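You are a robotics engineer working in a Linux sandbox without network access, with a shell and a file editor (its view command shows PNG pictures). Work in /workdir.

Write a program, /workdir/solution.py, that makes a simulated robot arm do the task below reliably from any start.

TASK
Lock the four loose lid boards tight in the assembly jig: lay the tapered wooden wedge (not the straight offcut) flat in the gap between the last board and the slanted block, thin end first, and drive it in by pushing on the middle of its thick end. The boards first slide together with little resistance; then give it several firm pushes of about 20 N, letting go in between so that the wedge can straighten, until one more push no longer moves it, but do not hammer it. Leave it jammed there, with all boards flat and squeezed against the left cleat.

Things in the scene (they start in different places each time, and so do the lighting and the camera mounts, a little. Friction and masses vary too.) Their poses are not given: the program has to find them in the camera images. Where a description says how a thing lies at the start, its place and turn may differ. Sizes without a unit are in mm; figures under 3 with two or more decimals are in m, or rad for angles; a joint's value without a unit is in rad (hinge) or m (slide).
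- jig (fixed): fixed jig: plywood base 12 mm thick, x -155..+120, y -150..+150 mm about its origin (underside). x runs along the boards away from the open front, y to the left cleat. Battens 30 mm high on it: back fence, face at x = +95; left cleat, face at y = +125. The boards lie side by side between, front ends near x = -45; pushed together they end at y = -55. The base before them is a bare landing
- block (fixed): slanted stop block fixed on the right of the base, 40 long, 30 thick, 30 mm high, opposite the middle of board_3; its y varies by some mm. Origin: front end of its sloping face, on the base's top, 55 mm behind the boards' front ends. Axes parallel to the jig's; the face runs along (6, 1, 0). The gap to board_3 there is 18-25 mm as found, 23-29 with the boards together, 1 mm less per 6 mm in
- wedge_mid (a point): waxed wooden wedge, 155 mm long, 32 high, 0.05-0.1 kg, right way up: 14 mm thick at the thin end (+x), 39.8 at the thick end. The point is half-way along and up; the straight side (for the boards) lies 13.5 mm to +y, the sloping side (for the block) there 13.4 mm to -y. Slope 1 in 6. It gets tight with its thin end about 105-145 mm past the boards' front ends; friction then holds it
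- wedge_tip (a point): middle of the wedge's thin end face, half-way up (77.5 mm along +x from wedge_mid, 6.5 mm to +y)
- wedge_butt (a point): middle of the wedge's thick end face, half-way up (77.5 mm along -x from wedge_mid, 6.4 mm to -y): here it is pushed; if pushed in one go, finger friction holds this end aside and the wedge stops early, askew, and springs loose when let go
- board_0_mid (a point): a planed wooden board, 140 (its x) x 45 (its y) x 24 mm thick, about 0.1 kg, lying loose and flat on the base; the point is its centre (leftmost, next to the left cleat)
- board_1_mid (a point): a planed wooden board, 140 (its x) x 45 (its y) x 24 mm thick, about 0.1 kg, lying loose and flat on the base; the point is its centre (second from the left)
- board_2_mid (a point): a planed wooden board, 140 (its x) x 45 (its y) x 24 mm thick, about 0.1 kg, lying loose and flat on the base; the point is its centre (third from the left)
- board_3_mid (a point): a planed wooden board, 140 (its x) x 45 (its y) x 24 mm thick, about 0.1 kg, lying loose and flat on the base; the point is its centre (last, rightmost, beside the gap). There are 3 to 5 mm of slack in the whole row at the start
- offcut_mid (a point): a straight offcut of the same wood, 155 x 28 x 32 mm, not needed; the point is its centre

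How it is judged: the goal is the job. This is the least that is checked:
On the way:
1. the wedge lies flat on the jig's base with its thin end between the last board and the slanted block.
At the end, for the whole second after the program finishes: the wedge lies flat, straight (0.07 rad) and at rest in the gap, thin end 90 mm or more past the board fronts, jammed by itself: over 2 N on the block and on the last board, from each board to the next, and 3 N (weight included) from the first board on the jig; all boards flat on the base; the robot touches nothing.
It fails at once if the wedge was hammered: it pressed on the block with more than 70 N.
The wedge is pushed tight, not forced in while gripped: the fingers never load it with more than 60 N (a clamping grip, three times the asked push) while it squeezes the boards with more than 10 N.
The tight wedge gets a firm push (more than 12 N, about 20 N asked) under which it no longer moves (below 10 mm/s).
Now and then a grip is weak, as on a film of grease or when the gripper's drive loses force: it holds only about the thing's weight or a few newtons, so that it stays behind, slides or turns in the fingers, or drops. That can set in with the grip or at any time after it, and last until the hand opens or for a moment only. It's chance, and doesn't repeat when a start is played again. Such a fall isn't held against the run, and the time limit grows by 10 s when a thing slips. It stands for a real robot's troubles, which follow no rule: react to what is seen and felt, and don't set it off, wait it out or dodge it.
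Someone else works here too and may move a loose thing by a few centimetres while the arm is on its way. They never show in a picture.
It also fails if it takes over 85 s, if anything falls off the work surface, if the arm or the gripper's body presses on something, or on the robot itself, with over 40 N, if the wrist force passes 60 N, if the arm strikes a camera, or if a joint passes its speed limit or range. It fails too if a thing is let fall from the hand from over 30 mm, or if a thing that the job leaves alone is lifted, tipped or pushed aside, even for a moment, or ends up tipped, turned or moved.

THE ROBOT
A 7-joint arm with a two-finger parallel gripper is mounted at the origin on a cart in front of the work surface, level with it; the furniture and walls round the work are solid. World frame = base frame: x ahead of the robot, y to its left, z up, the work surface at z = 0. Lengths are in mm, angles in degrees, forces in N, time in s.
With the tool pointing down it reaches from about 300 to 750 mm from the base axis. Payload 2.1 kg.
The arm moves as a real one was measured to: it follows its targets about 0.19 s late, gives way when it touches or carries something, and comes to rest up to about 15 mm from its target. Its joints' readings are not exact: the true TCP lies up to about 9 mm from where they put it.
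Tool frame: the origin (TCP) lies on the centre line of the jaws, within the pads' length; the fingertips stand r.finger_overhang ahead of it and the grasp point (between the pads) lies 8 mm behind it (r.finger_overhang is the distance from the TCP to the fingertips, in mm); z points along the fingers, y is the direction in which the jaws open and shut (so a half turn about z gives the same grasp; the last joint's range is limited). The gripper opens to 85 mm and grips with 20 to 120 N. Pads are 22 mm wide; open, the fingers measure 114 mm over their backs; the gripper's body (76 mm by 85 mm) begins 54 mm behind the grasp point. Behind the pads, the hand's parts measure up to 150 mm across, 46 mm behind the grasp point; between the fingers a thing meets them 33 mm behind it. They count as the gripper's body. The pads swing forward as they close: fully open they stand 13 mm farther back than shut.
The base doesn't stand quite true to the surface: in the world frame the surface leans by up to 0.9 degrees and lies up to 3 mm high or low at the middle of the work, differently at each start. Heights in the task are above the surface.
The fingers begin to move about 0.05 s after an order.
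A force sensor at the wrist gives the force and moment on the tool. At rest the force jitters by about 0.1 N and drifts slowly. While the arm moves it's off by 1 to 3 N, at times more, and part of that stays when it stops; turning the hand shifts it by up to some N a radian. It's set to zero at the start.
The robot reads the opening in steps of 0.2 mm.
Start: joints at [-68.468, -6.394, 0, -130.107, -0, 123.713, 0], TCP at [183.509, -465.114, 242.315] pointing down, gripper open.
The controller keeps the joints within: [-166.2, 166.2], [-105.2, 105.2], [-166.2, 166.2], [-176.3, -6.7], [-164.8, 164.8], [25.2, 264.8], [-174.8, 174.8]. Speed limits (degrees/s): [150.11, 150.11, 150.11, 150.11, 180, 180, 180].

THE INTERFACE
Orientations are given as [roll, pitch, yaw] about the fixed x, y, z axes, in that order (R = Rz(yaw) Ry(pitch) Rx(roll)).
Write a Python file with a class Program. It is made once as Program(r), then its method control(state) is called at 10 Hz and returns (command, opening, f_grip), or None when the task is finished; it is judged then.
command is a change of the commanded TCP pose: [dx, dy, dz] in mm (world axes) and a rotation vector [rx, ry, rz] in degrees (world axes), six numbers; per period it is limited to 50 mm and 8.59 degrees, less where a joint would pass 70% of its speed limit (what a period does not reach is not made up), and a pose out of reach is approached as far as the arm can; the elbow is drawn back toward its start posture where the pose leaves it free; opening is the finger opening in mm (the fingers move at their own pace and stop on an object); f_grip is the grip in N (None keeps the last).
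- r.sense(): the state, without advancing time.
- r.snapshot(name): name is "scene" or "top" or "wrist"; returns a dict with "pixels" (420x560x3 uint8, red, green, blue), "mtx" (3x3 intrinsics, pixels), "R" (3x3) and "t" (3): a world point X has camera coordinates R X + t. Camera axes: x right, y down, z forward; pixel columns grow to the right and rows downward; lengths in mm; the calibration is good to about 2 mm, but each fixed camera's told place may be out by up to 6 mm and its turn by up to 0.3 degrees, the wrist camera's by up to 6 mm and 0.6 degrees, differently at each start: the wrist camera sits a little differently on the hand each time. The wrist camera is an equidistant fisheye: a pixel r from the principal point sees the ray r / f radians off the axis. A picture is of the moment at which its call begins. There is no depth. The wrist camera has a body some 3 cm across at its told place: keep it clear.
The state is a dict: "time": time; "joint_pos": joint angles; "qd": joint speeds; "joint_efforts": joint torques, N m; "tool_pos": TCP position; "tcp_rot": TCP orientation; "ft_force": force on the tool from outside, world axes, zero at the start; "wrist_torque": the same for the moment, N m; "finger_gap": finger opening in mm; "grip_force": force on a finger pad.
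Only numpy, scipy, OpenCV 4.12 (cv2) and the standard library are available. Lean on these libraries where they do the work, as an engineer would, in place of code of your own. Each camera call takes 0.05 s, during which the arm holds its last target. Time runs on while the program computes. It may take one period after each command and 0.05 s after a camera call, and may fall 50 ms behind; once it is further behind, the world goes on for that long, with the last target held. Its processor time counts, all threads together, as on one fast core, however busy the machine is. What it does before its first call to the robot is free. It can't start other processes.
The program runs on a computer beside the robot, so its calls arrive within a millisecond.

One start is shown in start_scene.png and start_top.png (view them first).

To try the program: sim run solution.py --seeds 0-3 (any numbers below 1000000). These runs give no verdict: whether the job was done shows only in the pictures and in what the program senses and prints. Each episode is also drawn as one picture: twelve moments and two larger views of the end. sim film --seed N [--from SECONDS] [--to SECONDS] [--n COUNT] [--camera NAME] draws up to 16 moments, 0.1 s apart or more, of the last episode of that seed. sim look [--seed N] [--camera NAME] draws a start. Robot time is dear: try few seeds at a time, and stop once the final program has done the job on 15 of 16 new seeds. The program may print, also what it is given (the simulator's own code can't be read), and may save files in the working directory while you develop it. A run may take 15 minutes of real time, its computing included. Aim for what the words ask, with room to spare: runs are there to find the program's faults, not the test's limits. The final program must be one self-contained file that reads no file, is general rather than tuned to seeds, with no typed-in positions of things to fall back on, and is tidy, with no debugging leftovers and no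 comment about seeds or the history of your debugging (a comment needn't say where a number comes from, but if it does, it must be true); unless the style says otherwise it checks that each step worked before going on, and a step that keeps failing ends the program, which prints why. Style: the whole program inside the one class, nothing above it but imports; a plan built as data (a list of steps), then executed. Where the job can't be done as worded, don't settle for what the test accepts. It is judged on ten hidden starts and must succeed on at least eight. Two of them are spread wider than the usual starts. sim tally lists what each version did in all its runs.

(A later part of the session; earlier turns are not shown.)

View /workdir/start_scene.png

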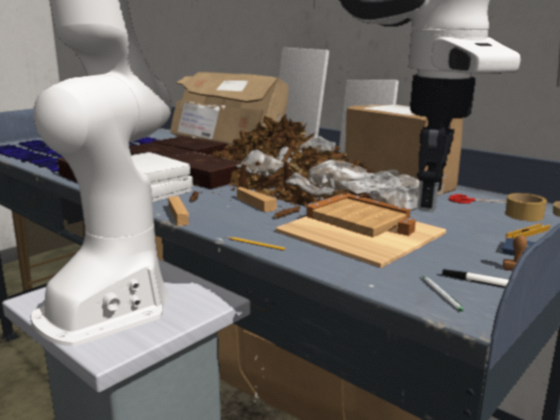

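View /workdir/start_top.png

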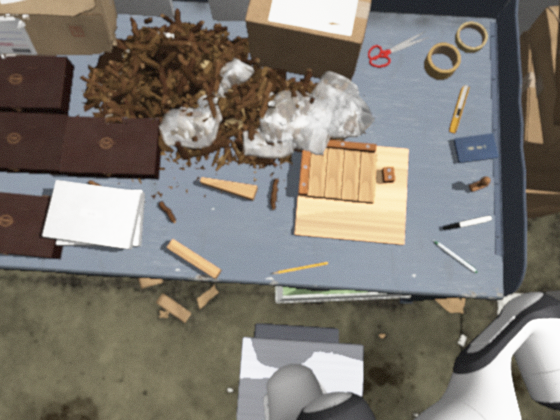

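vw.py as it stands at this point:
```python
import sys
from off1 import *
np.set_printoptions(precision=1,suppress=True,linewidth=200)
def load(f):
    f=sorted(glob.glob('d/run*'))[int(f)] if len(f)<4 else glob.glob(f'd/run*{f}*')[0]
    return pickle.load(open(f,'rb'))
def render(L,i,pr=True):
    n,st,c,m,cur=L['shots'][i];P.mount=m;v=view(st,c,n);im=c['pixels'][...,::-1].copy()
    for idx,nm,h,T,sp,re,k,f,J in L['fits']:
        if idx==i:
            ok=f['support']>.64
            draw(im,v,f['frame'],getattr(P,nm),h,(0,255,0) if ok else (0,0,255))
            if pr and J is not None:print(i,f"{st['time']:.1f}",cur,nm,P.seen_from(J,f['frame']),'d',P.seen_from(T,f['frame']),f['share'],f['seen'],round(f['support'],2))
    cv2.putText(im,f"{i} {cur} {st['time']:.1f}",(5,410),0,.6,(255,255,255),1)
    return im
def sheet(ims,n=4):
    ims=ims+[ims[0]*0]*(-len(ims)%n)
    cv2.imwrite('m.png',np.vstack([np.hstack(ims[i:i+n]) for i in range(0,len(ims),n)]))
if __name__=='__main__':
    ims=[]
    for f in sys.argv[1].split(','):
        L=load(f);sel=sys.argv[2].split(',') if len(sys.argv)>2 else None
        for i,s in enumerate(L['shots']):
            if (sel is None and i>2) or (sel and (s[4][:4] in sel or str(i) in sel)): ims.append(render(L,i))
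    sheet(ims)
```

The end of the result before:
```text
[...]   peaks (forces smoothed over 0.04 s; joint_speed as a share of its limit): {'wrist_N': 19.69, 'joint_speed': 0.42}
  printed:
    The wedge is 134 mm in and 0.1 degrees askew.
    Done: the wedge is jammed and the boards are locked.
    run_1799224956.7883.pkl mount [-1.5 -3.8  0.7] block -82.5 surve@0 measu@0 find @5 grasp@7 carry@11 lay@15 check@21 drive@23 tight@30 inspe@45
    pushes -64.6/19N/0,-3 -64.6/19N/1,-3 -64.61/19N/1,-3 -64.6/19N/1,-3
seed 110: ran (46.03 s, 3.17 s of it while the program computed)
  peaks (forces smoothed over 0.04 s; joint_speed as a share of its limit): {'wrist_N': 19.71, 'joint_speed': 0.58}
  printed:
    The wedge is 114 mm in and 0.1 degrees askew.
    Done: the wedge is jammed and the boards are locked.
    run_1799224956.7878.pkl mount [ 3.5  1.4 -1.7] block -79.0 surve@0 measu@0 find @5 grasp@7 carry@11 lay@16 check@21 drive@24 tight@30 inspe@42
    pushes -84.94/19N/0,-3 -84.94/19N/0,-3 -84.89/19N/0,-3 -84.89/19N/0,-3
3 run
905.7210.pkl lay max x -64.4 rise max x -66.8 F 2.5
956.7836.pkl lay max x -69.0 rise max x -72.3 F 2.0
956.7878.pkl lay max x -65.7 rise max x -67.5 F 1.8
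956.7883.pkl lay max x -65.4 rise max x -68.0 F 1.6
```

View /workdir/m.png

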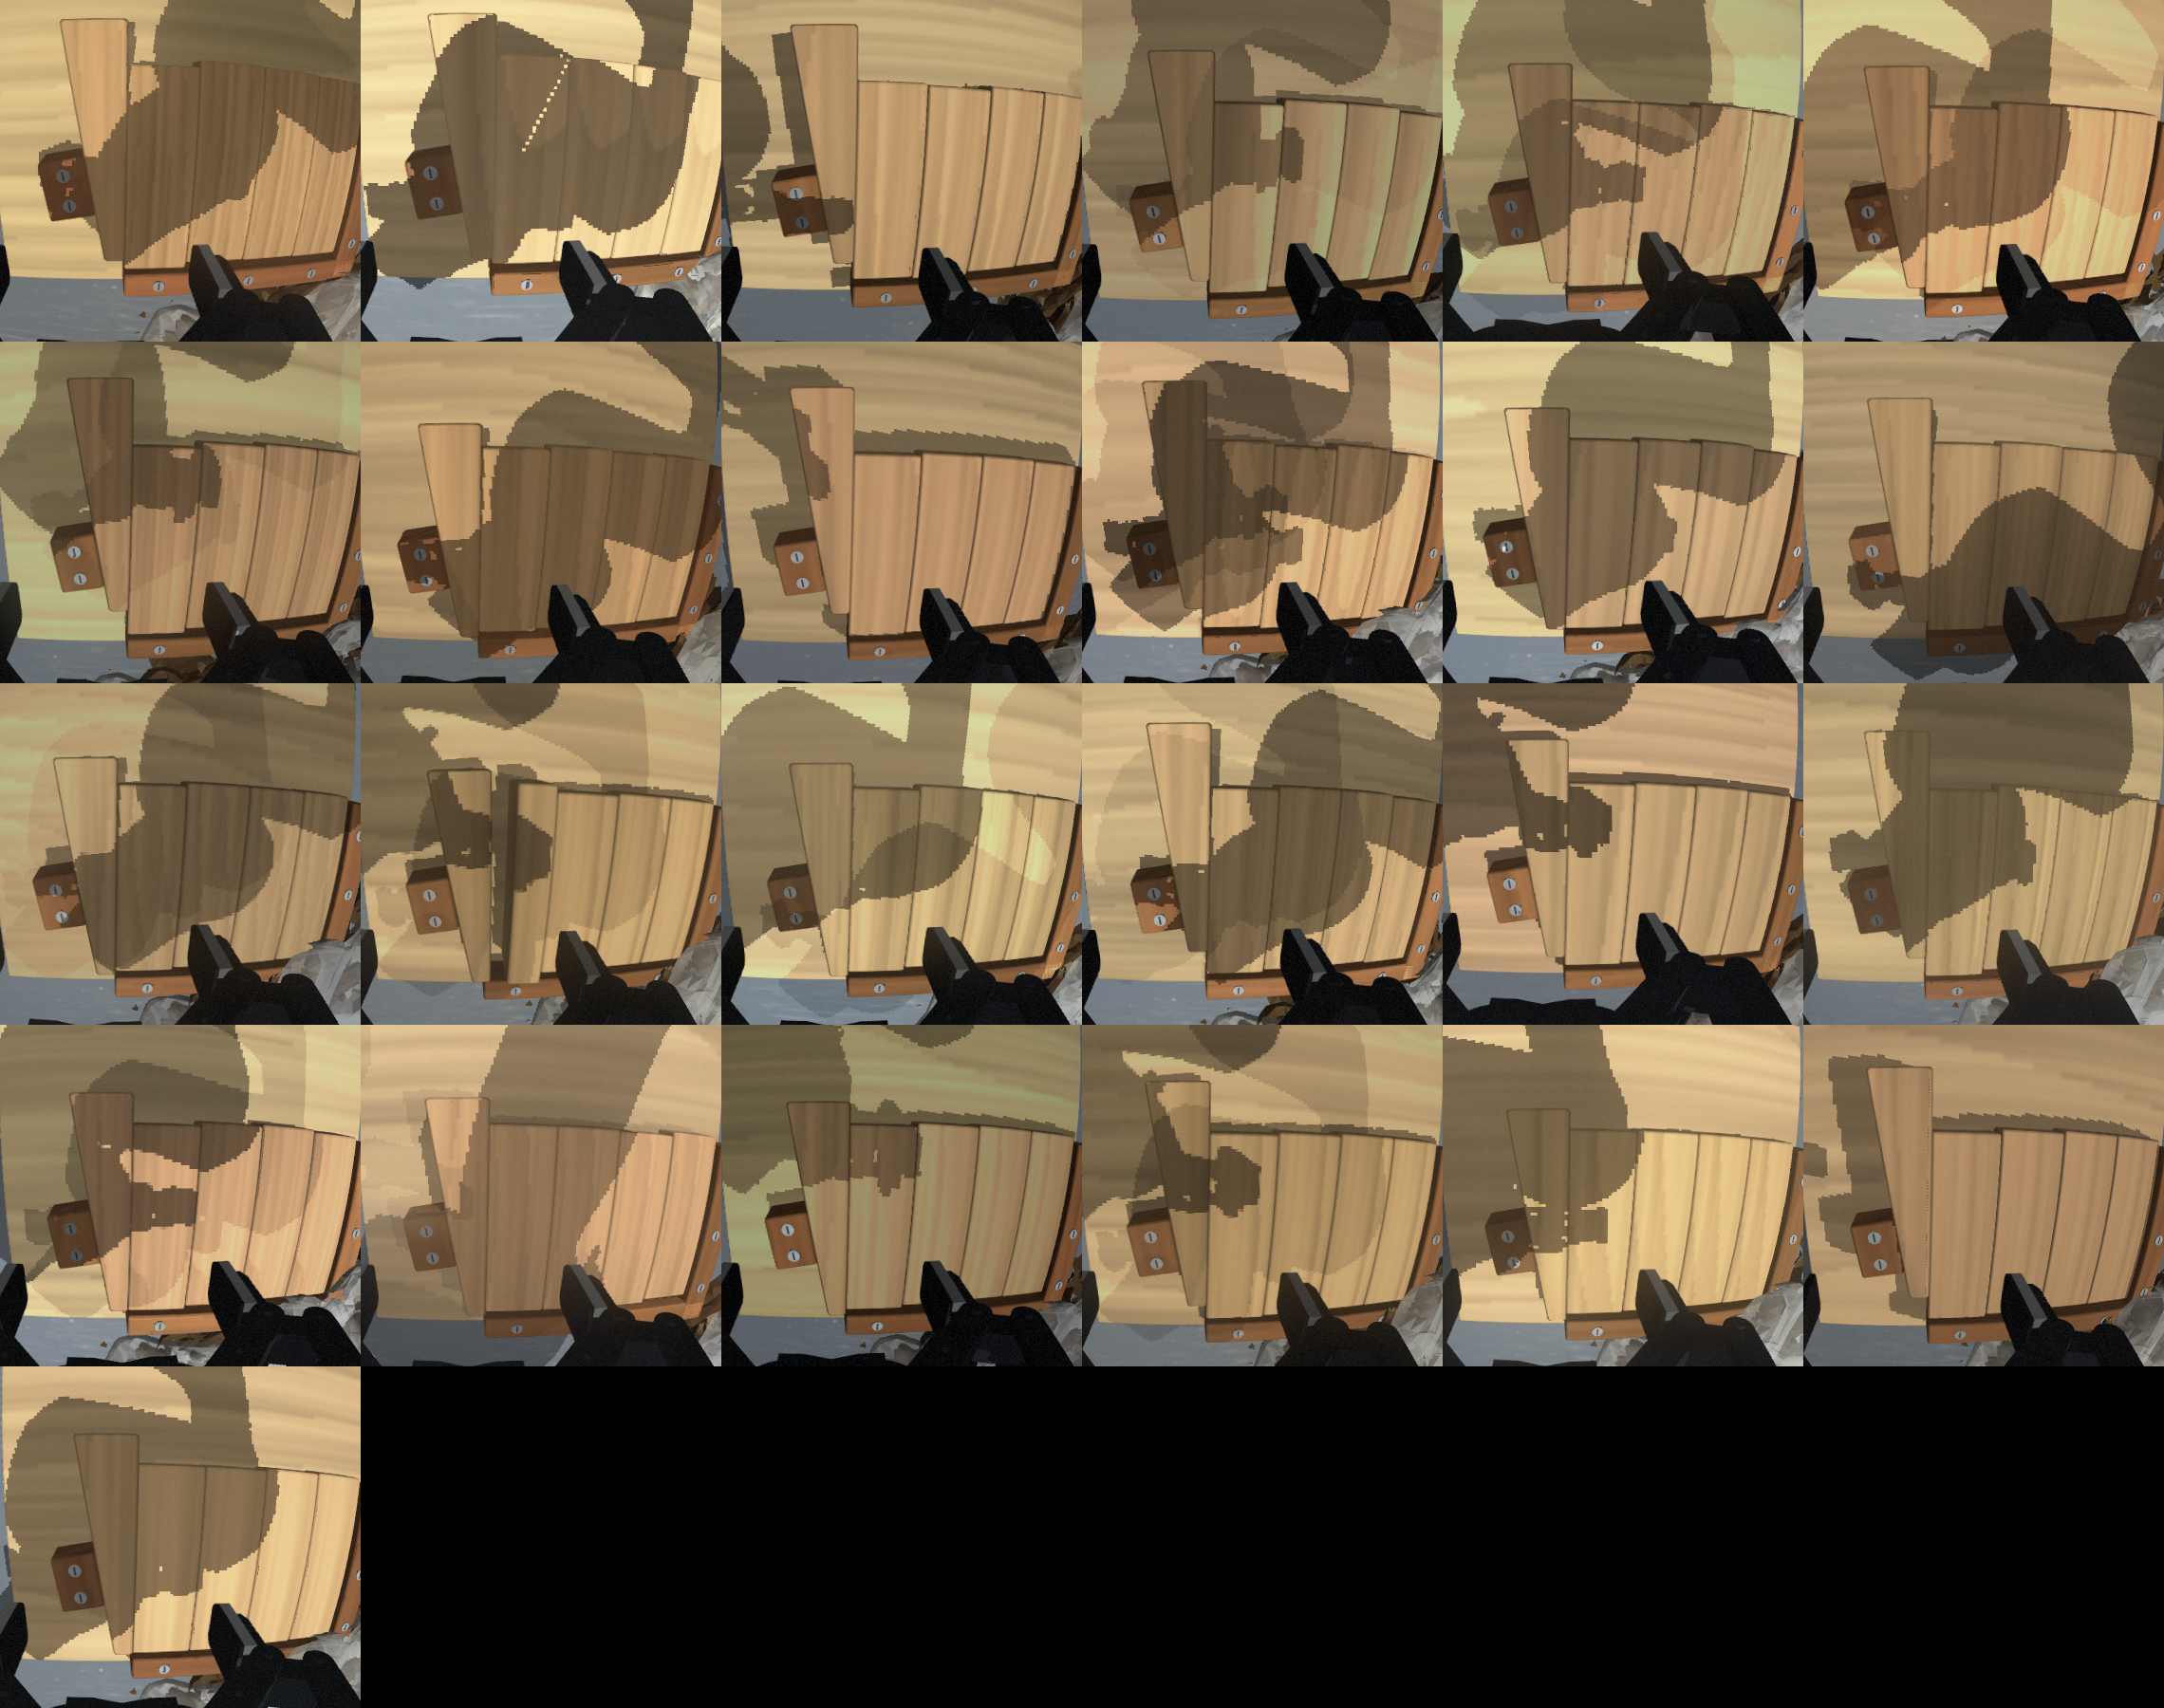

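```bash
cd /workdir; python3 - <<'E'
from vw import *
ims=[]
for f in ['956.7836','698.1600','747.8323','956.7878']:
    L=load(f);i=len(L['shots'])-1;n,st,c,m,cur=L['shots'][i];P.mount=m;v=view(st,c,n)
    J=[x for x in L['fits'] if x[0]==i and x[1]=='BASE'][0][7]['frame']
    x,y=np.meshgrid(np.arange(70,130,.125),np.arange(-85,-25,.125),indexing='ij')
    im=P.sample(c['pixels'],P.project(v,P.place(J,np.dstack([x,y,0*x+42]))))[...,::-1].copy()
    im[::8,240]=(0,255,0);im[200,::8]=(0,255,0);ims.append(im)
sheet(ims)
E
cat solution.py
```

View /workdir/m.png

```text
from types import SimpleNamespace

import cv2
import numpy as np
from scipy.ndimage import map_coordinates, maximum_filter
from scipy.optimize import least_squares
from scipy.spatial.transform import Rotation


class Program:
    """Locks the lid boards in the jig with the wedge.

    Units are mm, degrees, N and s. A frame is a 4x4 matrix; a hand pose is
    [x, y, z, roll, pitch, yaw] with the yaw not wrapped. The wedge's frame is
    under wedge_mid, on its bottom face; the jig's is on its underside.
    """

    # Outlines, counter-clockwise, each in the frame of its thing.
    WEDGE = np.array([[77.5, 13.5], [-77.5, 13.5], [-77.5, -26.3], [77.5, -0.5]])
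    OFFCUT = np.array([[77.5, 14.0], [-77.5, 14.0], [-77.5, -14.0], [77.5, -14.0]])
    BASE = np.array([[120.0, 150.0], [-155.0, 150.0], [-155.0, -150.0], [120.0, -150.0]])
    BLOCK = np.array([[38.6, 5.7], [1.1, -0.5], [5.8, -28.7], [43.3, -22.5]])   # less its rounded edges
    TIP, BUTT = (77.5, 6.5, 0.0), (-77.5, -6.4, 0.0)    # under the middles of the wedge's ends
    WEDGE_HEIGHT, BASE_HEIGHT, BLOCK_HEIGHT, BOARD_HEIGHT = 32.0, 12.0, 30.0, 24.0
    BOARD_FRONT, BOARD_SIDE, BLOCK_FRONT = -45.0, -55.0, 10.0
    BLOCK_GAP = 26.0            # usual gap between the block and the tight boards
    GRIP_AT = (-16.0, -1.3, 21.0, 180.0, 0.0, 4.76)     # the hand in the wedge's frame
    GRIP_FORCE, GRIP_OPENING, FULL_OPENING = 28.0, 50.0, 85.0
    CARRY_HEIGHT = 55.0         # of the wedge's bottom above the work surface
    PUSH_FORCE, PUSH_LEAN = 20.0, 12.0
    WORK_AREA = (540.0, 80.0), 470.0    # centre and half width of what is searched
    PERIOD = 0.1

    def __init__(self, r):
        self.r = r
        self.state = r.sense()
        start = np.r_[self.state["tool_pos"], self.state["tcp_rot"]]
        start[3] %= 360.0
        self.home = start
        self.sent = start                   # the commanded pose
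        self.wanted = [start] * 3           # the latest wanted poses, newest last
        self.trim = np.zeros(6)             # what makes up for the arm's friction and sag
        self.last_pose = start
        self.opening = self.FULL_OPENING
        self.mount = np.zeros(3)
        self.jig = self.block_y = self.wedge = None
        self.guesses = []                   # frames at which to look for the wedge
        self.in_hand = self.held_gap = None
        self.in_sight = False               # whether the camera has seen it in the hand
        self.first_wrist_view = None
        # Each action gives None if it worked, else the reason why not.
        # (name, action, step to go on from after a failure, tries, test for having nothing to do)
        self.plan = [
            ("survey", self.survey, "survey", 2, None),
            ("measure jig", self.measure_jig, "measure jig", 3, None),
            ("find wedge", self.find_wedge, "find wedge", 4, None),
            ("grasp", self.grasp, "find wedge", 4, self.is_laid),
            ("carry", self.carry, "find wedge", 4, self.is_laid),
            ("lay", self.lay, "find wedge", 3, self.is_laid),
            ("check laid", self.check_laid, "find wedge", 3, None),
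            ("drive", self.drive, "check laid", 3, None),
            ("tighten", self.tighten, "check laid", 2, None),
            ("inspect", self.inspect, "check laid", 2, None),
        ]
        self.task = self.execute()

    def control(self, state):
        self.state = state
        return next(self.task, None)

    def execute(self):
        names = [step[0] for step in self.plan]
        failures = dict.fromkeys(names, 0)
        index = 0
        while index < len(self.plan):
            name, action, fallback, tries, needless = self.plan[index]
            trouble = None if needless and needless() else (yield from action())
            if trouble is None:
                index += 1
                continue
            failures[name] += 1
            print(f"{self.state['time']:.1f} s, {name}: {trouble}")
            if failures[name] >= tries:
                print(f"Stopped: '{name}' failed {tries} times.")
                return
            index = names.index(fallback)
        print("Done: the wedge is jammed and the boards are locked.")

    # ------------------------------------------------------------------- steps

    def survey(self):
        """Finds the jig and the likely wedges in the top camera's picture."""
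        yield from self.hold(1)
        self.first_wrist_view = self.look("wrist")
        view = self.look("top")
        plan = self.plan_view(view, *self.WORK_AREA, self.BASE_HEIGHT, 5.0)
        score, rough = self.match(plan, self.BASE, range(-40, 41, 4), 1.0, 1)[0]
        if score < 1.0:
            return "no jig in the top picture"
        self.jig = self.fit(view, rough, self.BASE, self.BASE_HEIGHT,
                            [10, 10, 2, 0.3, 0.3, 3], 4, least=0.1, piece=25).frame
        self.guesses = self.wedge_guesses(view)
        return None if self.guesses else "no wedge in the top picture"

    def measure_jig(self):
        """Calibrates the wrist camera, then measures the jig and its block from close by."""
        yield from self.move(self.jig @ self.frame(-25, -60, 130, 180), 350, settle=5)
        self.mount = np.zeros(3)
        self.mount, contrast = self.find_mount([self.look("wrist"), self.first_wrist_view])
        if contrast < 8:
            return "the pads are not seen"
        view = self.look("wrist")
        x, y, _, _, _, yaw = self.pose(self.jig)
        plan = self.plan_view(view, (x, y), 210, self.BASE_HEIGHT, 4.0)
        _, rough = self.match(plan, self.BASE, yaw + np.arange(-4, 5), 1.0, 1)[0]
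        base = self.fit(view, rough, self.BASE, self.BASE_HEIGHT, [6, 6, 8, 1, 1, 1.5], 12, least=0.3)
        if base.share[:3].min() < 0.6:
            self.jig = rough
            return "the base's edges are not seen"
        self.jig = base.frame
        usual = self.frame(self.BLOCK_FRONT, self.BOARD_SIDE - self.BLOCK_GAP, self.BASE_HEIGHT)
        block = self.fit(view, self.jig @ usual, self.BLOCK, self.BLOCK_HEIGHT,
                         [1, 4, 1, 0.1, 0.1, 0.5], 9, least=0.06)
        if block.support < 0.4:
            return "the block is not seen"
        self.block_y = self.seen_from(self.jig, block.frame)[1]
        return None

    def find_wedge(self):
        """Looks for the wedge with the wrist camera, above the best guess."""
        if self.guesses:
            yield from self.rise(120)
        else:
            yield from self.rise(self.home[2])
            yield from self.travel(self.home, 400, settle=3)
            self.guesses = self.wedge_guesses(self.look("top"))
            if not self.guesses:
                return "no wedge in the top picture"
        guess = self.pose(self.guesses.pop(0))
        self.opening = self.FULL_OPENING
        level = self.frame(*guess[:2], yaw=guess[5])
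        for ahead in (30, 80):      # the second viewpoint sees past clutter at the thick end
            yield from self.move(level @ self.frame(ahead, 0, 135, 180, 0, self.GRIP_AT[5]), 350, settle=4)
            found = self.search_wedge(self.look("wrist"), guess[:2])
            if found is not None:
                self.wedge = found
                return None
        return "no wedge lying flat where it was expected"

    def grasp(self):
        """Grips the wedge across its thickness, near its centre of mass."""
        self.opening = self.GRIP_OPENING
        self.guesses = [self.wedge]
        # The last stretch is straight down, so that the joints' friction has settled before it.
        yield from self.move(self.frame(z=85) @ self.grip_frame(), 200, settle=0)
        yield from self.move(self.frame(z=44) @ self.grip_frame(), 90, within=2.5)
        seen = self.fit_wedge(self.look("wrist"), self.wedge, [4, 4, 3, 0.7, 1.5, 2], 12)
        if not seen.sure:
            return "the wedge is no longer there"
        self.wedge = seen.frame
        if (yield from self.move(self.grip_frame(), 60, within=2.5, stop=self.feels(8.0))):
            if self.seen_from(self.wedge, self.hand())[2] > self.GRIP_AT[2] + 8:
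                return "the fingers met something on the way down"
            yield from self.move(self.frame(z=7) @ self.hand(), 40, within=2.0)
        self.opening = 0.0
        yield from self.hold(7)
        self.held_gap = self.state["finger_gap"]
        if not 24 < self.held_gap < 35:
            yield from self.release()
            return f"no proper grip (opening {self.held_gap:.1f} mm)"
        # The jaws have centred it; how far along and how deep it sits follows from the last look.
        x, _, z, _, pitch, yaw = self.seen_from(self.hand() @ self.frame(roll=180), self.wedge)
        self.in_hand = self.frame(roll=180) @ self.frame(x, 0, z, 0, pitch, np.clip(yaw, -9.5, 0))
        view = self.look("wrist")
        seen = self.fit_wedge(view, view.hand @ self.in_hand, [3, 2, 1.5, 0.5, 0.5, 3], 14)
        self.in_sight = seen.sure     # clutter can hide the thick end
        if self.in_sight:
            self.in_hand = np.linalg.inv(view.hand) @ seen.frame
        return None

    def carry(self):
        """Lifts the wedge and brings it over the landing, round the cleat and the boards."""
        _, y, z = self.seen_from(self.jig, self.held_wedge())[:3]
        lift = max(self.CARRY_HEIGHT - z, 52.0)
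        yield from self.move(self.frame(z=lift) @ self.hand(), 120, settle=3)
        if self.grip_changed() or (self.in_sight and not self.still_held()):
            yield from self.put_down()
            return "the wedge slipped as it was lifted"
        route = [(-130, 235)] if y > 235 else []
        for x, y in route + [(-130, -78)]:
            spot = self.jig @ self.frame(x, y, z + lift)
            if (yield from self.move(self.hand_for(spot), 260, settle=0, stop=self.grip_changed)):
                break
        yield from self.hold(4)
        if not self.still_held():
            if not self.grip_changed():
                yield from self.move(self.hand_for(self.jig @ self.frame(-100, -105, z + lift)), 100)
            yield from self.put_down()
            return "the wedge slipped on the way"
        return None

    def lay(self):
        """Lowers the wedge beside the last board, slides its thin end into the gap, lets go."""
        side = (self.BOARD_SIDE + self.block_y + 16.0) / 2      # centres the thin end in the gap
        glide = self.BASE_HEIGHT + 7.0
        # The fingers stay well short of the boards' front ends, however the wedge sits in them.
        deepest = min(26.0, self.BOARD_FRONT - 24.0 + self.place(self.in_hand, self.TIP)[0])
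        # (thin end's x, straight side's y, bottom's z, speed, tolerance, force that stops the move)
        path = [(-4, -66, self.CARRY_HEIGHT, 120, 2.5, 10.0),
                (-4, -66, glide, 60, 2.0, 6.0),
                (0, side, glide, 30, 1.2, 6.0),
                (deepest, side, glide, 35, 2.0, 6.0)]
        for tip, y, z, speed, within, force in path:
            self.jig = self.jig_in(self.look("wrist"))
            target = self.hand_for(self.jig @ self.frame(tip - 77.5, y - 13.5, z))
            feels = self.feels(force)
            if (yield from self.move(target, speed, within=within,
                                     stop=lambda: feels() or self.grip_changed())):
                break
        yield from self.put_down()
        return None

    def check_laid(self):
        """Confirms that the wedge lies flat with its thin end in the gap."""
        seen = yield from self.view_gap()
        self.guesses = [self.wedge]
        if not seen:
            return "the wedge is not seen on the jig"
        if not self.is_laid():
            x, y, _ = self.in_jig(self.TIP)
            return f"the wedge does not lie flat in the gap (thin end at {x:.0f}, {y:.0f} mm)"
        return None

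    def drive(self):
        """Slides the wedge in with the shut fingers until it meets resistance."""
        self.opening = 0.0
        x, y, _ = self.in_jig(self.BUTT)
        yield from self.move(self.pusher(x - 16, y, 42), 200, within=4.0)
        if (yield from self.move(self.pusher(x - 16, y), 70, within=1.5, stop=self.feels(7.0))):
            return "the fingers met something behind the wedge"
        tight = self.BOARD_FRONT + self.tight_depth() - 155.0
        feels = self.feels(6.0)
        for to, speed in ((tight - 20, 35), (self.BOARD_FRONT - 3, 14)):
            if to > x and (yield from self.move(self.pusher(to, self.BOARD_SIDE - 19.9), speed,
                                                settle=0, stop=feels, even=True)):
                break
        else:
            return "the wedge did not get tight"
        depth = self.fingertip()[0] + 155.0 - self.BOARD_FRONT
        yield from self.back_off()
        return f"the wedge is stuck only {depth:.0f} mm in" if depth < 75 else None

    def tighten(self):
        """Gives firm pushes, letting go in between, until they no longer move the wedge."""
        reached = []
        while len(reached) < 10:
            position = yield from self.push()
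            yield from self.back_off()
            if position is None:
                return "a push did not reach its force"
            reached.append(position)
            if len(reached) >= 4 and np.diff(reached)[-2:].max() < 0.3:
                return None
        return "the wedge still moves with each push"

    def inspect(self):
        """Moves clear and confirms that the wedge has stayed straight and at the right depth."""
        butt = self.fingertip()[0]
        self.wedge = self.jig @ self.frame(butt + 81.0, self.BOARD_SIDE - 13.5, self.BASE_HEIGHT)
        if not (yield from self.view_gap()):
            return "the wedge is not seen on the jig"
        depth = self.in_jig(self.TIP)[0] - self.BOARD_FRONT
        yaw = self.seen_from(self.jig, self.wedge)[5]
        print(f"The wedge is {depth:.0f} mm in and {yaw:.1f} degrees askew.")
        if depth > self.tight_depth() + 7:
            return "the wedge is too deep for four flat boards"
        if depth < self.tight_depth() - 12 or abs(yaw) > 3:
            return "the wedge is not seated"
        return None

    # ------------------------------------------------------- finding the wedge

    def wedge_guesses(self, view):
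        """Wooden pieces in the top picture, the most wedge-like first."""
        plan = self.plan_view(view, *self.WORK_AREA, 24.0, 3.75)
        wedges = self.match(plan, self.WEDGE, range(0, 360, 4), 1.0, 3)
        offcuts = self.match(plan, self.OFFCUT, range(0, 180, 4), 1.0, 4)

        def merit(found):
            score, T = found
            rival = max((s for s, U in offcuts if np.linalg.norm((T - U)[:2, 3]) < 40), default=score)
            return score + 2 * (score - rival)

        return [T for score, T in sorted(wedges, key=merit, reverse=True) if score > 1.0][:2]

    def fit_wedge(self, view, T, spread, reach):
        """Fits the wedge; `sure` says that both long sides were found, unlike on the offcut.
< truncated lines 298-455 >
...ith the wanted ones."""
        near = self.wanted[-1][3:]
        return np.r_[self.state["tool_pos"], near + self.wrap(self.state["tcp_rot"] - near)]

    def feels(self, limit, along=None):
        """A test for the wrist force having changed from now by more than `limit`."""
        zero = self.state["ft_force"].copy()

        def test():
            change = self.state["ft_force"] - zero
            return (np.linalg.norm(change) if along is None else change @ along) > limit

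        return test

    def command(self, wanted, learn=True):
        """One period's order. The trim integrates the error left after the arm's delay."""
        pose = self.hand_pose()
        if learn:
            scale = np.array([1, 1, 1, 0.25, 0.25, 0.25])
            error = (0.3 * self.wanted[-2] + 0.7 * self.wanted[-3] - pose) / scale
            pace = np.linalg.norm(self.wanted[-1] - self.wanted[-3])
            # A joint held by friction needs a brisker trim to break loose.
            stuck = (np.abs(pose - self.last_pose) < 0.1 * scale) & (np.abs(error) > 0.6)
            step = 0.22 * error / (1 + pace / 25) + 0.5 * stuck * np.sign(error)
            self.trim = np.clip(self.trim + np.clip(step, -1.5, 1.5) * scale, -16 * scale, 16 * scale)
        self.last_pose = pose
        self.wanted = self.wanted[1:] + [wanted]
        before, self.sent = self.sent, wanted + self.trim
        turn = self.frame(*self.sent)[:3, :3] @ self.frame(*before)[:3, :3].T
        change = np.r_[(self.sent - before)[:3], Rotation.from_matrix(turn).as_rotvec(degrees=True)]
        return change, self.opening, self.GRIP_FORCE

    def hold(self, periods):
        for _ in range(periods):
            yield self.command(self.wanted[-1], learn=False)

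    def rise(self, z):
        """Goes straight up to height z, if below it."""
        if self.wanted[-1][2] < z - 1:
            yield from self.travel(np.r_[self.wanted[-1][:2], z, self.wanted[-1][3:]], 200, settle=0)

    def move(self, T, speed, **options):
        """Travels to a hand frame, turning the way that keeps the last joint in range."""
        goal = self.pose(T)
        goal[3] %= 360.0
        bearing = np.degrees(np.arctan2(goal[1], goal[0]))
        goal[5] = bearing + np.clip(self.wrap(goal[5] - bearing), -166.0, 166.0)
        return (yield from self.travel(goal, speed, **options))

    def travel(self, goal, speed, settle=15, within=0.0, stop=None, even=False, learn=True):
        """Goes straight to a pose, then waits up to `settle` periods to be `within` mm of it.

        Gives True if the test `stop` ended the move; the arm then stays where it is.
        """
        start = self.wanted[-1]
        span = goal - start
        duration = max(np.linalg.norm(span[:3]) / speed, np.linalg.norm(span[3:]) / 70.0)
        count = int(np.ceil(duration / self.PERIOD))
        ramp = 1 if even else int(np.clip(np.ceil(max(speed / 70, np.linalg.norm(span[3:]) / 20)), 2, 5))
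        pace = np.convolve(np.ones(max(count, 1)), np.ones(ramp))
        shares = np.cumsum(pace) / pace.sum()
        for i in range(len(shares) + settle):
            if stop is not None and stop():
                yield self.command(np.r_[self.hand_pose()[:3], self.wanted[-2][3:]], learn=False)
                return True
            error = np.abs(self.hand_pose() - goal)
            if i > len(shares) and (error < within * np.array([1.5, 1, 1.5, 0.6, 0.6, 0.35])).all():
                break
            yield self.command(start + span * shares[min(i, len(shares) - 1)], learn or i > len(shares))
        return False

    # ---------------------------------------------------------------- geometry

    @staticmethod
    def frame(x=0.0, y=0.0, z=0.0, roll=0.0, pitch=0.0, yaw=0.0):
        T = np.eye(4)
        T[:3, :3] = Rotation.from_euler("xyz", [roll, pitch, yaw], degrees=True).as_matrix()
        T[:3, 3] = x, y, z
        return T

    @staticmethod
    def pose(T):
        return np.r_[T[:3, 3], Rotation.from_matrix(T[:3, :3]).as_euler("xyz", degrees=True)]

    @staticmethod
    def place(T, points):
        return np.asarray(points, float) @ T[:3, :3].T + T[:3, 3]

    @staticmethod
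    def wrap(angle):
        return (angle + 180.0) % 360.0 - 180.0

    def seen_from(self, A, B):
        """The pose of frame B in frame A."""
        return self.pose(np.linalg.inv(A) @ B)

    # ------------------------------------------------------------------ vision

    def look(self, name):
        """Takes a picture; the wrist camera's pose gets the mount correction."""
        state = self.r.sense()
        shot = self.r.snapshot(name)
        hand = self.frame(*state["tool_pos"], *state["tcp_rot"])
        camera = np.eye(4)
        camera[:3, :3], camera[:3, 3] = shot["R"], shot["t"]
        pixels = cv2.GaussianBlur(shot["pixels"].astype(np.float32), (0, 0), 0.7)
        hidden = np.zeros(pixels.shape[:2], np.uint8)
        if name == "wrist":
            camera = camera @ hand @ self.frame(*self.mount) @ np.linalg.inv(hand)
            # The gripper is the black thing in the picture's lower part.
            hidden[:] = (pixels.max(2) < 40) & (pixels[..., 0] - pixels[..., 2] < 8)
            hidden[:int(0.6 * len(hidden))] = 0
            hidden = cv2.dilate(hidden, np.ones((13, 13), np.uint8))
        red, green, blue = cv2.split(np.log(pixels + 4.0))
        # Brightness counts for less than colour, since shadows change only brightness.
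        tone = cv2.merge([red - blue, 1.5 * (red - green), 0.3 * green])
        return SimpleNamespace(pixels=pixels, tone=tone, hidden=hidden, camera=camera, hand=hand,
                               mtx=np.asarray(shot["mtx"]), fisheye=name == "wrist",
                               eye=np.linalg.inv(camera)[:3, 3])

    def project(self, view, points):
        p = self.place(view.camera, points)
        if view.fisheye:
            off_axis = np.hypot(p[..., :1], p[..., 1:2]) + 1e-9
            ray = p[..., :2] * np.arctan2(off_axis, p[..., 2:]) / off_axis
        else:
            ray = p[..., :2] / p[..., 2:]
        return ray * np.diag(view.mtx)[:2] + view.mtx[:2, 2]

    @staticmethod
    def sample(image, uv, outside=0):
        flat = uv.reshape(len(uv), -1, 2).astype(np.float32)
        values = cv2.remap(image, flat, None, cv2.INTER_LINEAR, borderValue=(outside,) * 3)
        return values.reshape(uv.shape[:-1] + image.shape[2:])

    def find_mount(self, views):
        """The wrist camera's mount error, from where the open pads appear."""
        tip, face = self.r.finger_overhang - 13.0, self.state["finger_gap"] / 2
        rubber, half = 2.4, 10.3    # the black facing's thickness and half width
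        # Points on the facing's rim, each with a small step out of it.
        rim = [((-half, face + rubber, tip - d), (0, 0.7, 0)) for d in range(4, 32, 3)]
        rim += [((x, face, tip), (0, -0.7, 0)) for x in range(-8, 9, 2)]
        rim += [((half, face, tip - d), (0, -0.7, 0)) for d in range(4, 20, 2)]
        rim += [((-half, face + rubber / 2, tip), (-0.8, 0, 0))] * 4
        points = np.array([[np.subtract(p, out), np.add(p, out)] for p, out in rim])
        points = np.concatenate([points, points * [1, -1, 1]])
        best = np.zeros(3)
        for step, count in ((1.0, 9), (0.2, 6)):
            axis = step * np.arange(-count, count + 1)
            shifts = best + np.stack(np.meshgrid(axis, axis, axis), -1).reshape(-1, 3)
            uv = self.project(views[0], self.place(views[0].hand, points + shifts[:, None, None]))
            light = np.mean([np.minimum(view.pixels[..., 1], 60.0) for view in views], axis=0)
            contrast = np.diff(self.sample(light, uv)).mean((1, 2))
            best = shifts[contrast.argmax()]
        bias = [1.5, 0.0, -3.3]     # of this method, as found by touching with the fingertips
        return best - bias, contrast.max()

    def plan_view(self, view, centre, half, height, cell):
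        """The picture laid out on a level plane: columns along x, rows along y."""
        axis = np.arange(-half, half + cell, cell)
        x, y = np.meshgrid(centre[0] + axis, centre[1] + axis)
        grid = np.dstack([x, y, np.full_like(x, height)])
        uv = self.project(view, grid)
        tone = self.sample(view.tone, uv)
        clear = cv2.erode(1 - self.sample(view.hidden, uv, outside=1), np.ones((3, 3), np.uint8))
        wood = np.clip((tone[..., 0] - 0.1) / 0.2, 0, 1)
        if not view.fisheye:
            red = self.sample(view.pixels, uv)[..., 0]
            wood *= np.clip((red / np.median(red[clear > 0]) - 0.85) / 0.3, 0, 1)
        dx, dy = (cv2.Sobel(tone, cv2.CV_32F, *d, scale=0.25) for d in ((1, 0), (0, 1)))
        strength = (dx * dx + dy * dy).sum(2) + 0.04 ** 2
        # Edge direction as a doubled angle, so that faint and strong edges count alike.
        layers = [(dx * dx - dy * dy).sum(2) / strength, 2 * (dx * dy).sum(2) / strength, wood - 0.5]
        layers = (np.dstack(layers) * clear[..., None]).astype(np.float32)
        return SimpleNamespace(layers=layers, grid=grid, cell=cell)

    def match(self, plan, outline, yaws, surround, count):
        """The best distinct places of an outline in a plan view, as (score, frame).

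        Edges along the outline and wood inside it score; wood round it counts
        against, with the weight `surround`.
        """
        half = int(np.linalg.norm(outline, axis=1).max() / plan.cell) + 5
        best = np.full(plan.layers.shape[:2], -np.inf, np.float32)
        best_yaw = np.zeros_like(best)
        padded = cv2.copyMakeBorder(plan.layers, half, half, half, half, cv2.BORDER_CONSTANT)
        for yaw in yaws:
            corners = outline @ self.frame(yaw=yaw)[:2, :2].T / plan.cell + half
            fixed = np.round(corners * 16).astype(np.int32)
            edges = np.zeros((2 * half + 1, 2 * half + 1, 2), np.float32)
            for a, b in zip(fixed, np.roll(fixed, -1, 0)):
                normal = 2 * np.arctan2(*(b - a)[::-1]) + np.pi
                cv2.line(edges, a, b, (np.cos(normal), np.sin(normal)), 1, cv2.LINE_8, 4)
            edges = cv2.GaussianBlur(edges / np.linalg.norm(edges, axis=2).sum(), (3, 3), 0.6)
            inside = cv2.fillConvexPoly(np.zeros(edges.shape[:2], np.float32), fixed, 1, cv2.LINE_8, 4)
            ring = cv2.dilate(inside, np.ones((7, 7), np.uint8)) - inside
            region = inside / inside.sum() - surround * ring / ring.sum()
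            score = cv2.matchTemplate(padded, np.dstack([edges, region]), cv2.TM_CCORR)
            best_yaw[score > best] = yaw
            best = np.maximum(best, score)
        rows, cols = np.nonzero(best == maximum_filter(best, int(24 / plan.cell)))
        order = np.argsort(-best[rows, cols])[:count]
        return [(best[i, j], self.frame(*plan.grid[i, j, :2], yaw=best_yaw[i, j]))
                for i, j in zip(rows[order], cols[order])]

    def silhouette(self, view, T, outline, height, piece):
        """Short pieces of a prism's visible border, and the side each belongs to."""
        eye = self.place(np.linalg.inv(T), view.eye)
        pieces, sides = [], []
        for side, (a, b) in enumerate(zip(outline, np.roll(outline, -1, 0))):
            faces_camera = (eye[:2] - a) @ [b[1] - a[1], a[0] - b[0]] > 0
            length = np.linalg.norm(b - a)
            cuts = np.linspace(2 / length, 1 - 2 / length, max(2, round(length / piece)) + 1)
            ends = np.c_[a + cuts[:, None] * (b - a), np.full(len(cuts), 0.0 if faces_camera else height)]
            pieces += list(zip(ends[:-1], ends[1:]))
            sides += [side] * (len(cuts) - 1)
        pieces, sides = np.array(pieces), np.array(sides)
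        if outline is self.BASE:    # the battens cover part of its border
            x, y, _ = pieces.mean(1).T
            bare = (x < self.BOARD_FRONT - 30) | (y < self.BOARD_SIDE - 30)
            pieces, sides = pieces[bare], sides[bare]
        return pieces, sides

    def find_edges(self, view, ends, reach, least):
        """For each piece, the best edge within `reach` pixels to either side."""
        along = ends[:, 1] - ends[:, 0]
        normal = along[:, ::-1] * [1, -1] / np.linalg.norm(along, axis=1, keepdims=True)
        offsets = np.arange(-reach - 1.5, reach + 1.6, 0.5)
        uv = (ends[:, 0, None, None] + np.linspace(0, 1, 9)[:, None, None] * along[:, None, None]
              + offsets[:, None] * normal[:, None, None])
        profile = self.sample(view.tone, uv).mean(1)
        blocked = self.sample(view.hidden, uv, outside=1).max(1) > 0
        blocked = maximum_filter(blocked, (1, 7))[:, 3:-3]
        step = np.linalg.norm(profile[:, 4:] - profile[:, :-4], axis=2)
        before, here, after = step[:, :-2], step[:, 1:-1], step[:, 2:]
        offsets = offsets[3:-3]
        peak = (here >= before) & (here > after) & (here > least) & ~blocked
        merit = peak * np.sqrt(here) * np.exp(-0.5 * (offsets / reach) ** 2)
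        pick = np.arange(len(ends)), merit.argmax(1)
        fine = 0.25 * (after - before)[pick] / np.maximum((2 * here - before - after)[pick], 1e-6)
        shift = offsets[pick[1]] + np.clip(fine, -0.5, 0.5)
        return SimpleNamespace(at=ends.mean(1) + shift[:, None] * normal, normal=normal, shift=shift,
                               found=peak[pick], visible=~blocked[:, len(offsets) // 2])

    def fit(self, view, T, outline, height, spread, reach, least=0.015, piece=10.0):
        """Fits a prism's frame to the edges in a picture, starting from T.

        `spread` says how far each pose value may be off. The result holds the
        frame and, for each side, the share of its visible pieces on an edge.
        """
        spread, x, fitted = np.asarray(spread, float), np.zeros(6), T
        for pixels in (reach, reach / 2, reach / 4, 2.5, 2.0):
            pixels = max(2.0, round(pixels))
            pieces, _ = self.silhouette(view, fitted, outline, height, piece)
            edge = self.find_edges(view, self.project(view, self.place(fitted, pieces)), pixels, least)
            middles, at, normal = (a[edge.found] for a in (pieces.mean(1), edge.at, edge.normal))

            def misfit(x):
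                uv = self.project(view, self.place(T @ self.frame(*(x * spread)), middles))
                miss = ((uv - at) * normal).sum(1)
                return np.r_[2 * miss / np.hypot(1, miss / (0.5 * pixels)), x]

            x = least_squares(misfit, x, method="lm", xtol=1e-2, ftol=1e-2, max_nfev=35).x
            fitted = T @ self.frame(*(x * spread))
        pieces, sides = self.silhouette(view, fitted, outline, height, piece)
        edge = self.find_edges(view, self.project(view, self.place(fitted, pieces)), 2.0, least)
        good = edge.found & (np.abs(edge.shift) < 1.3)
        seen = np.bincount(sides, edge.visible)
        return SimpleNamespace(frame=fitted, share=np.bincount(sides, good) / np.maximum(seen, 1),
                               seen=seen, support=good.sum() / max(seen.sum(), 1))
```

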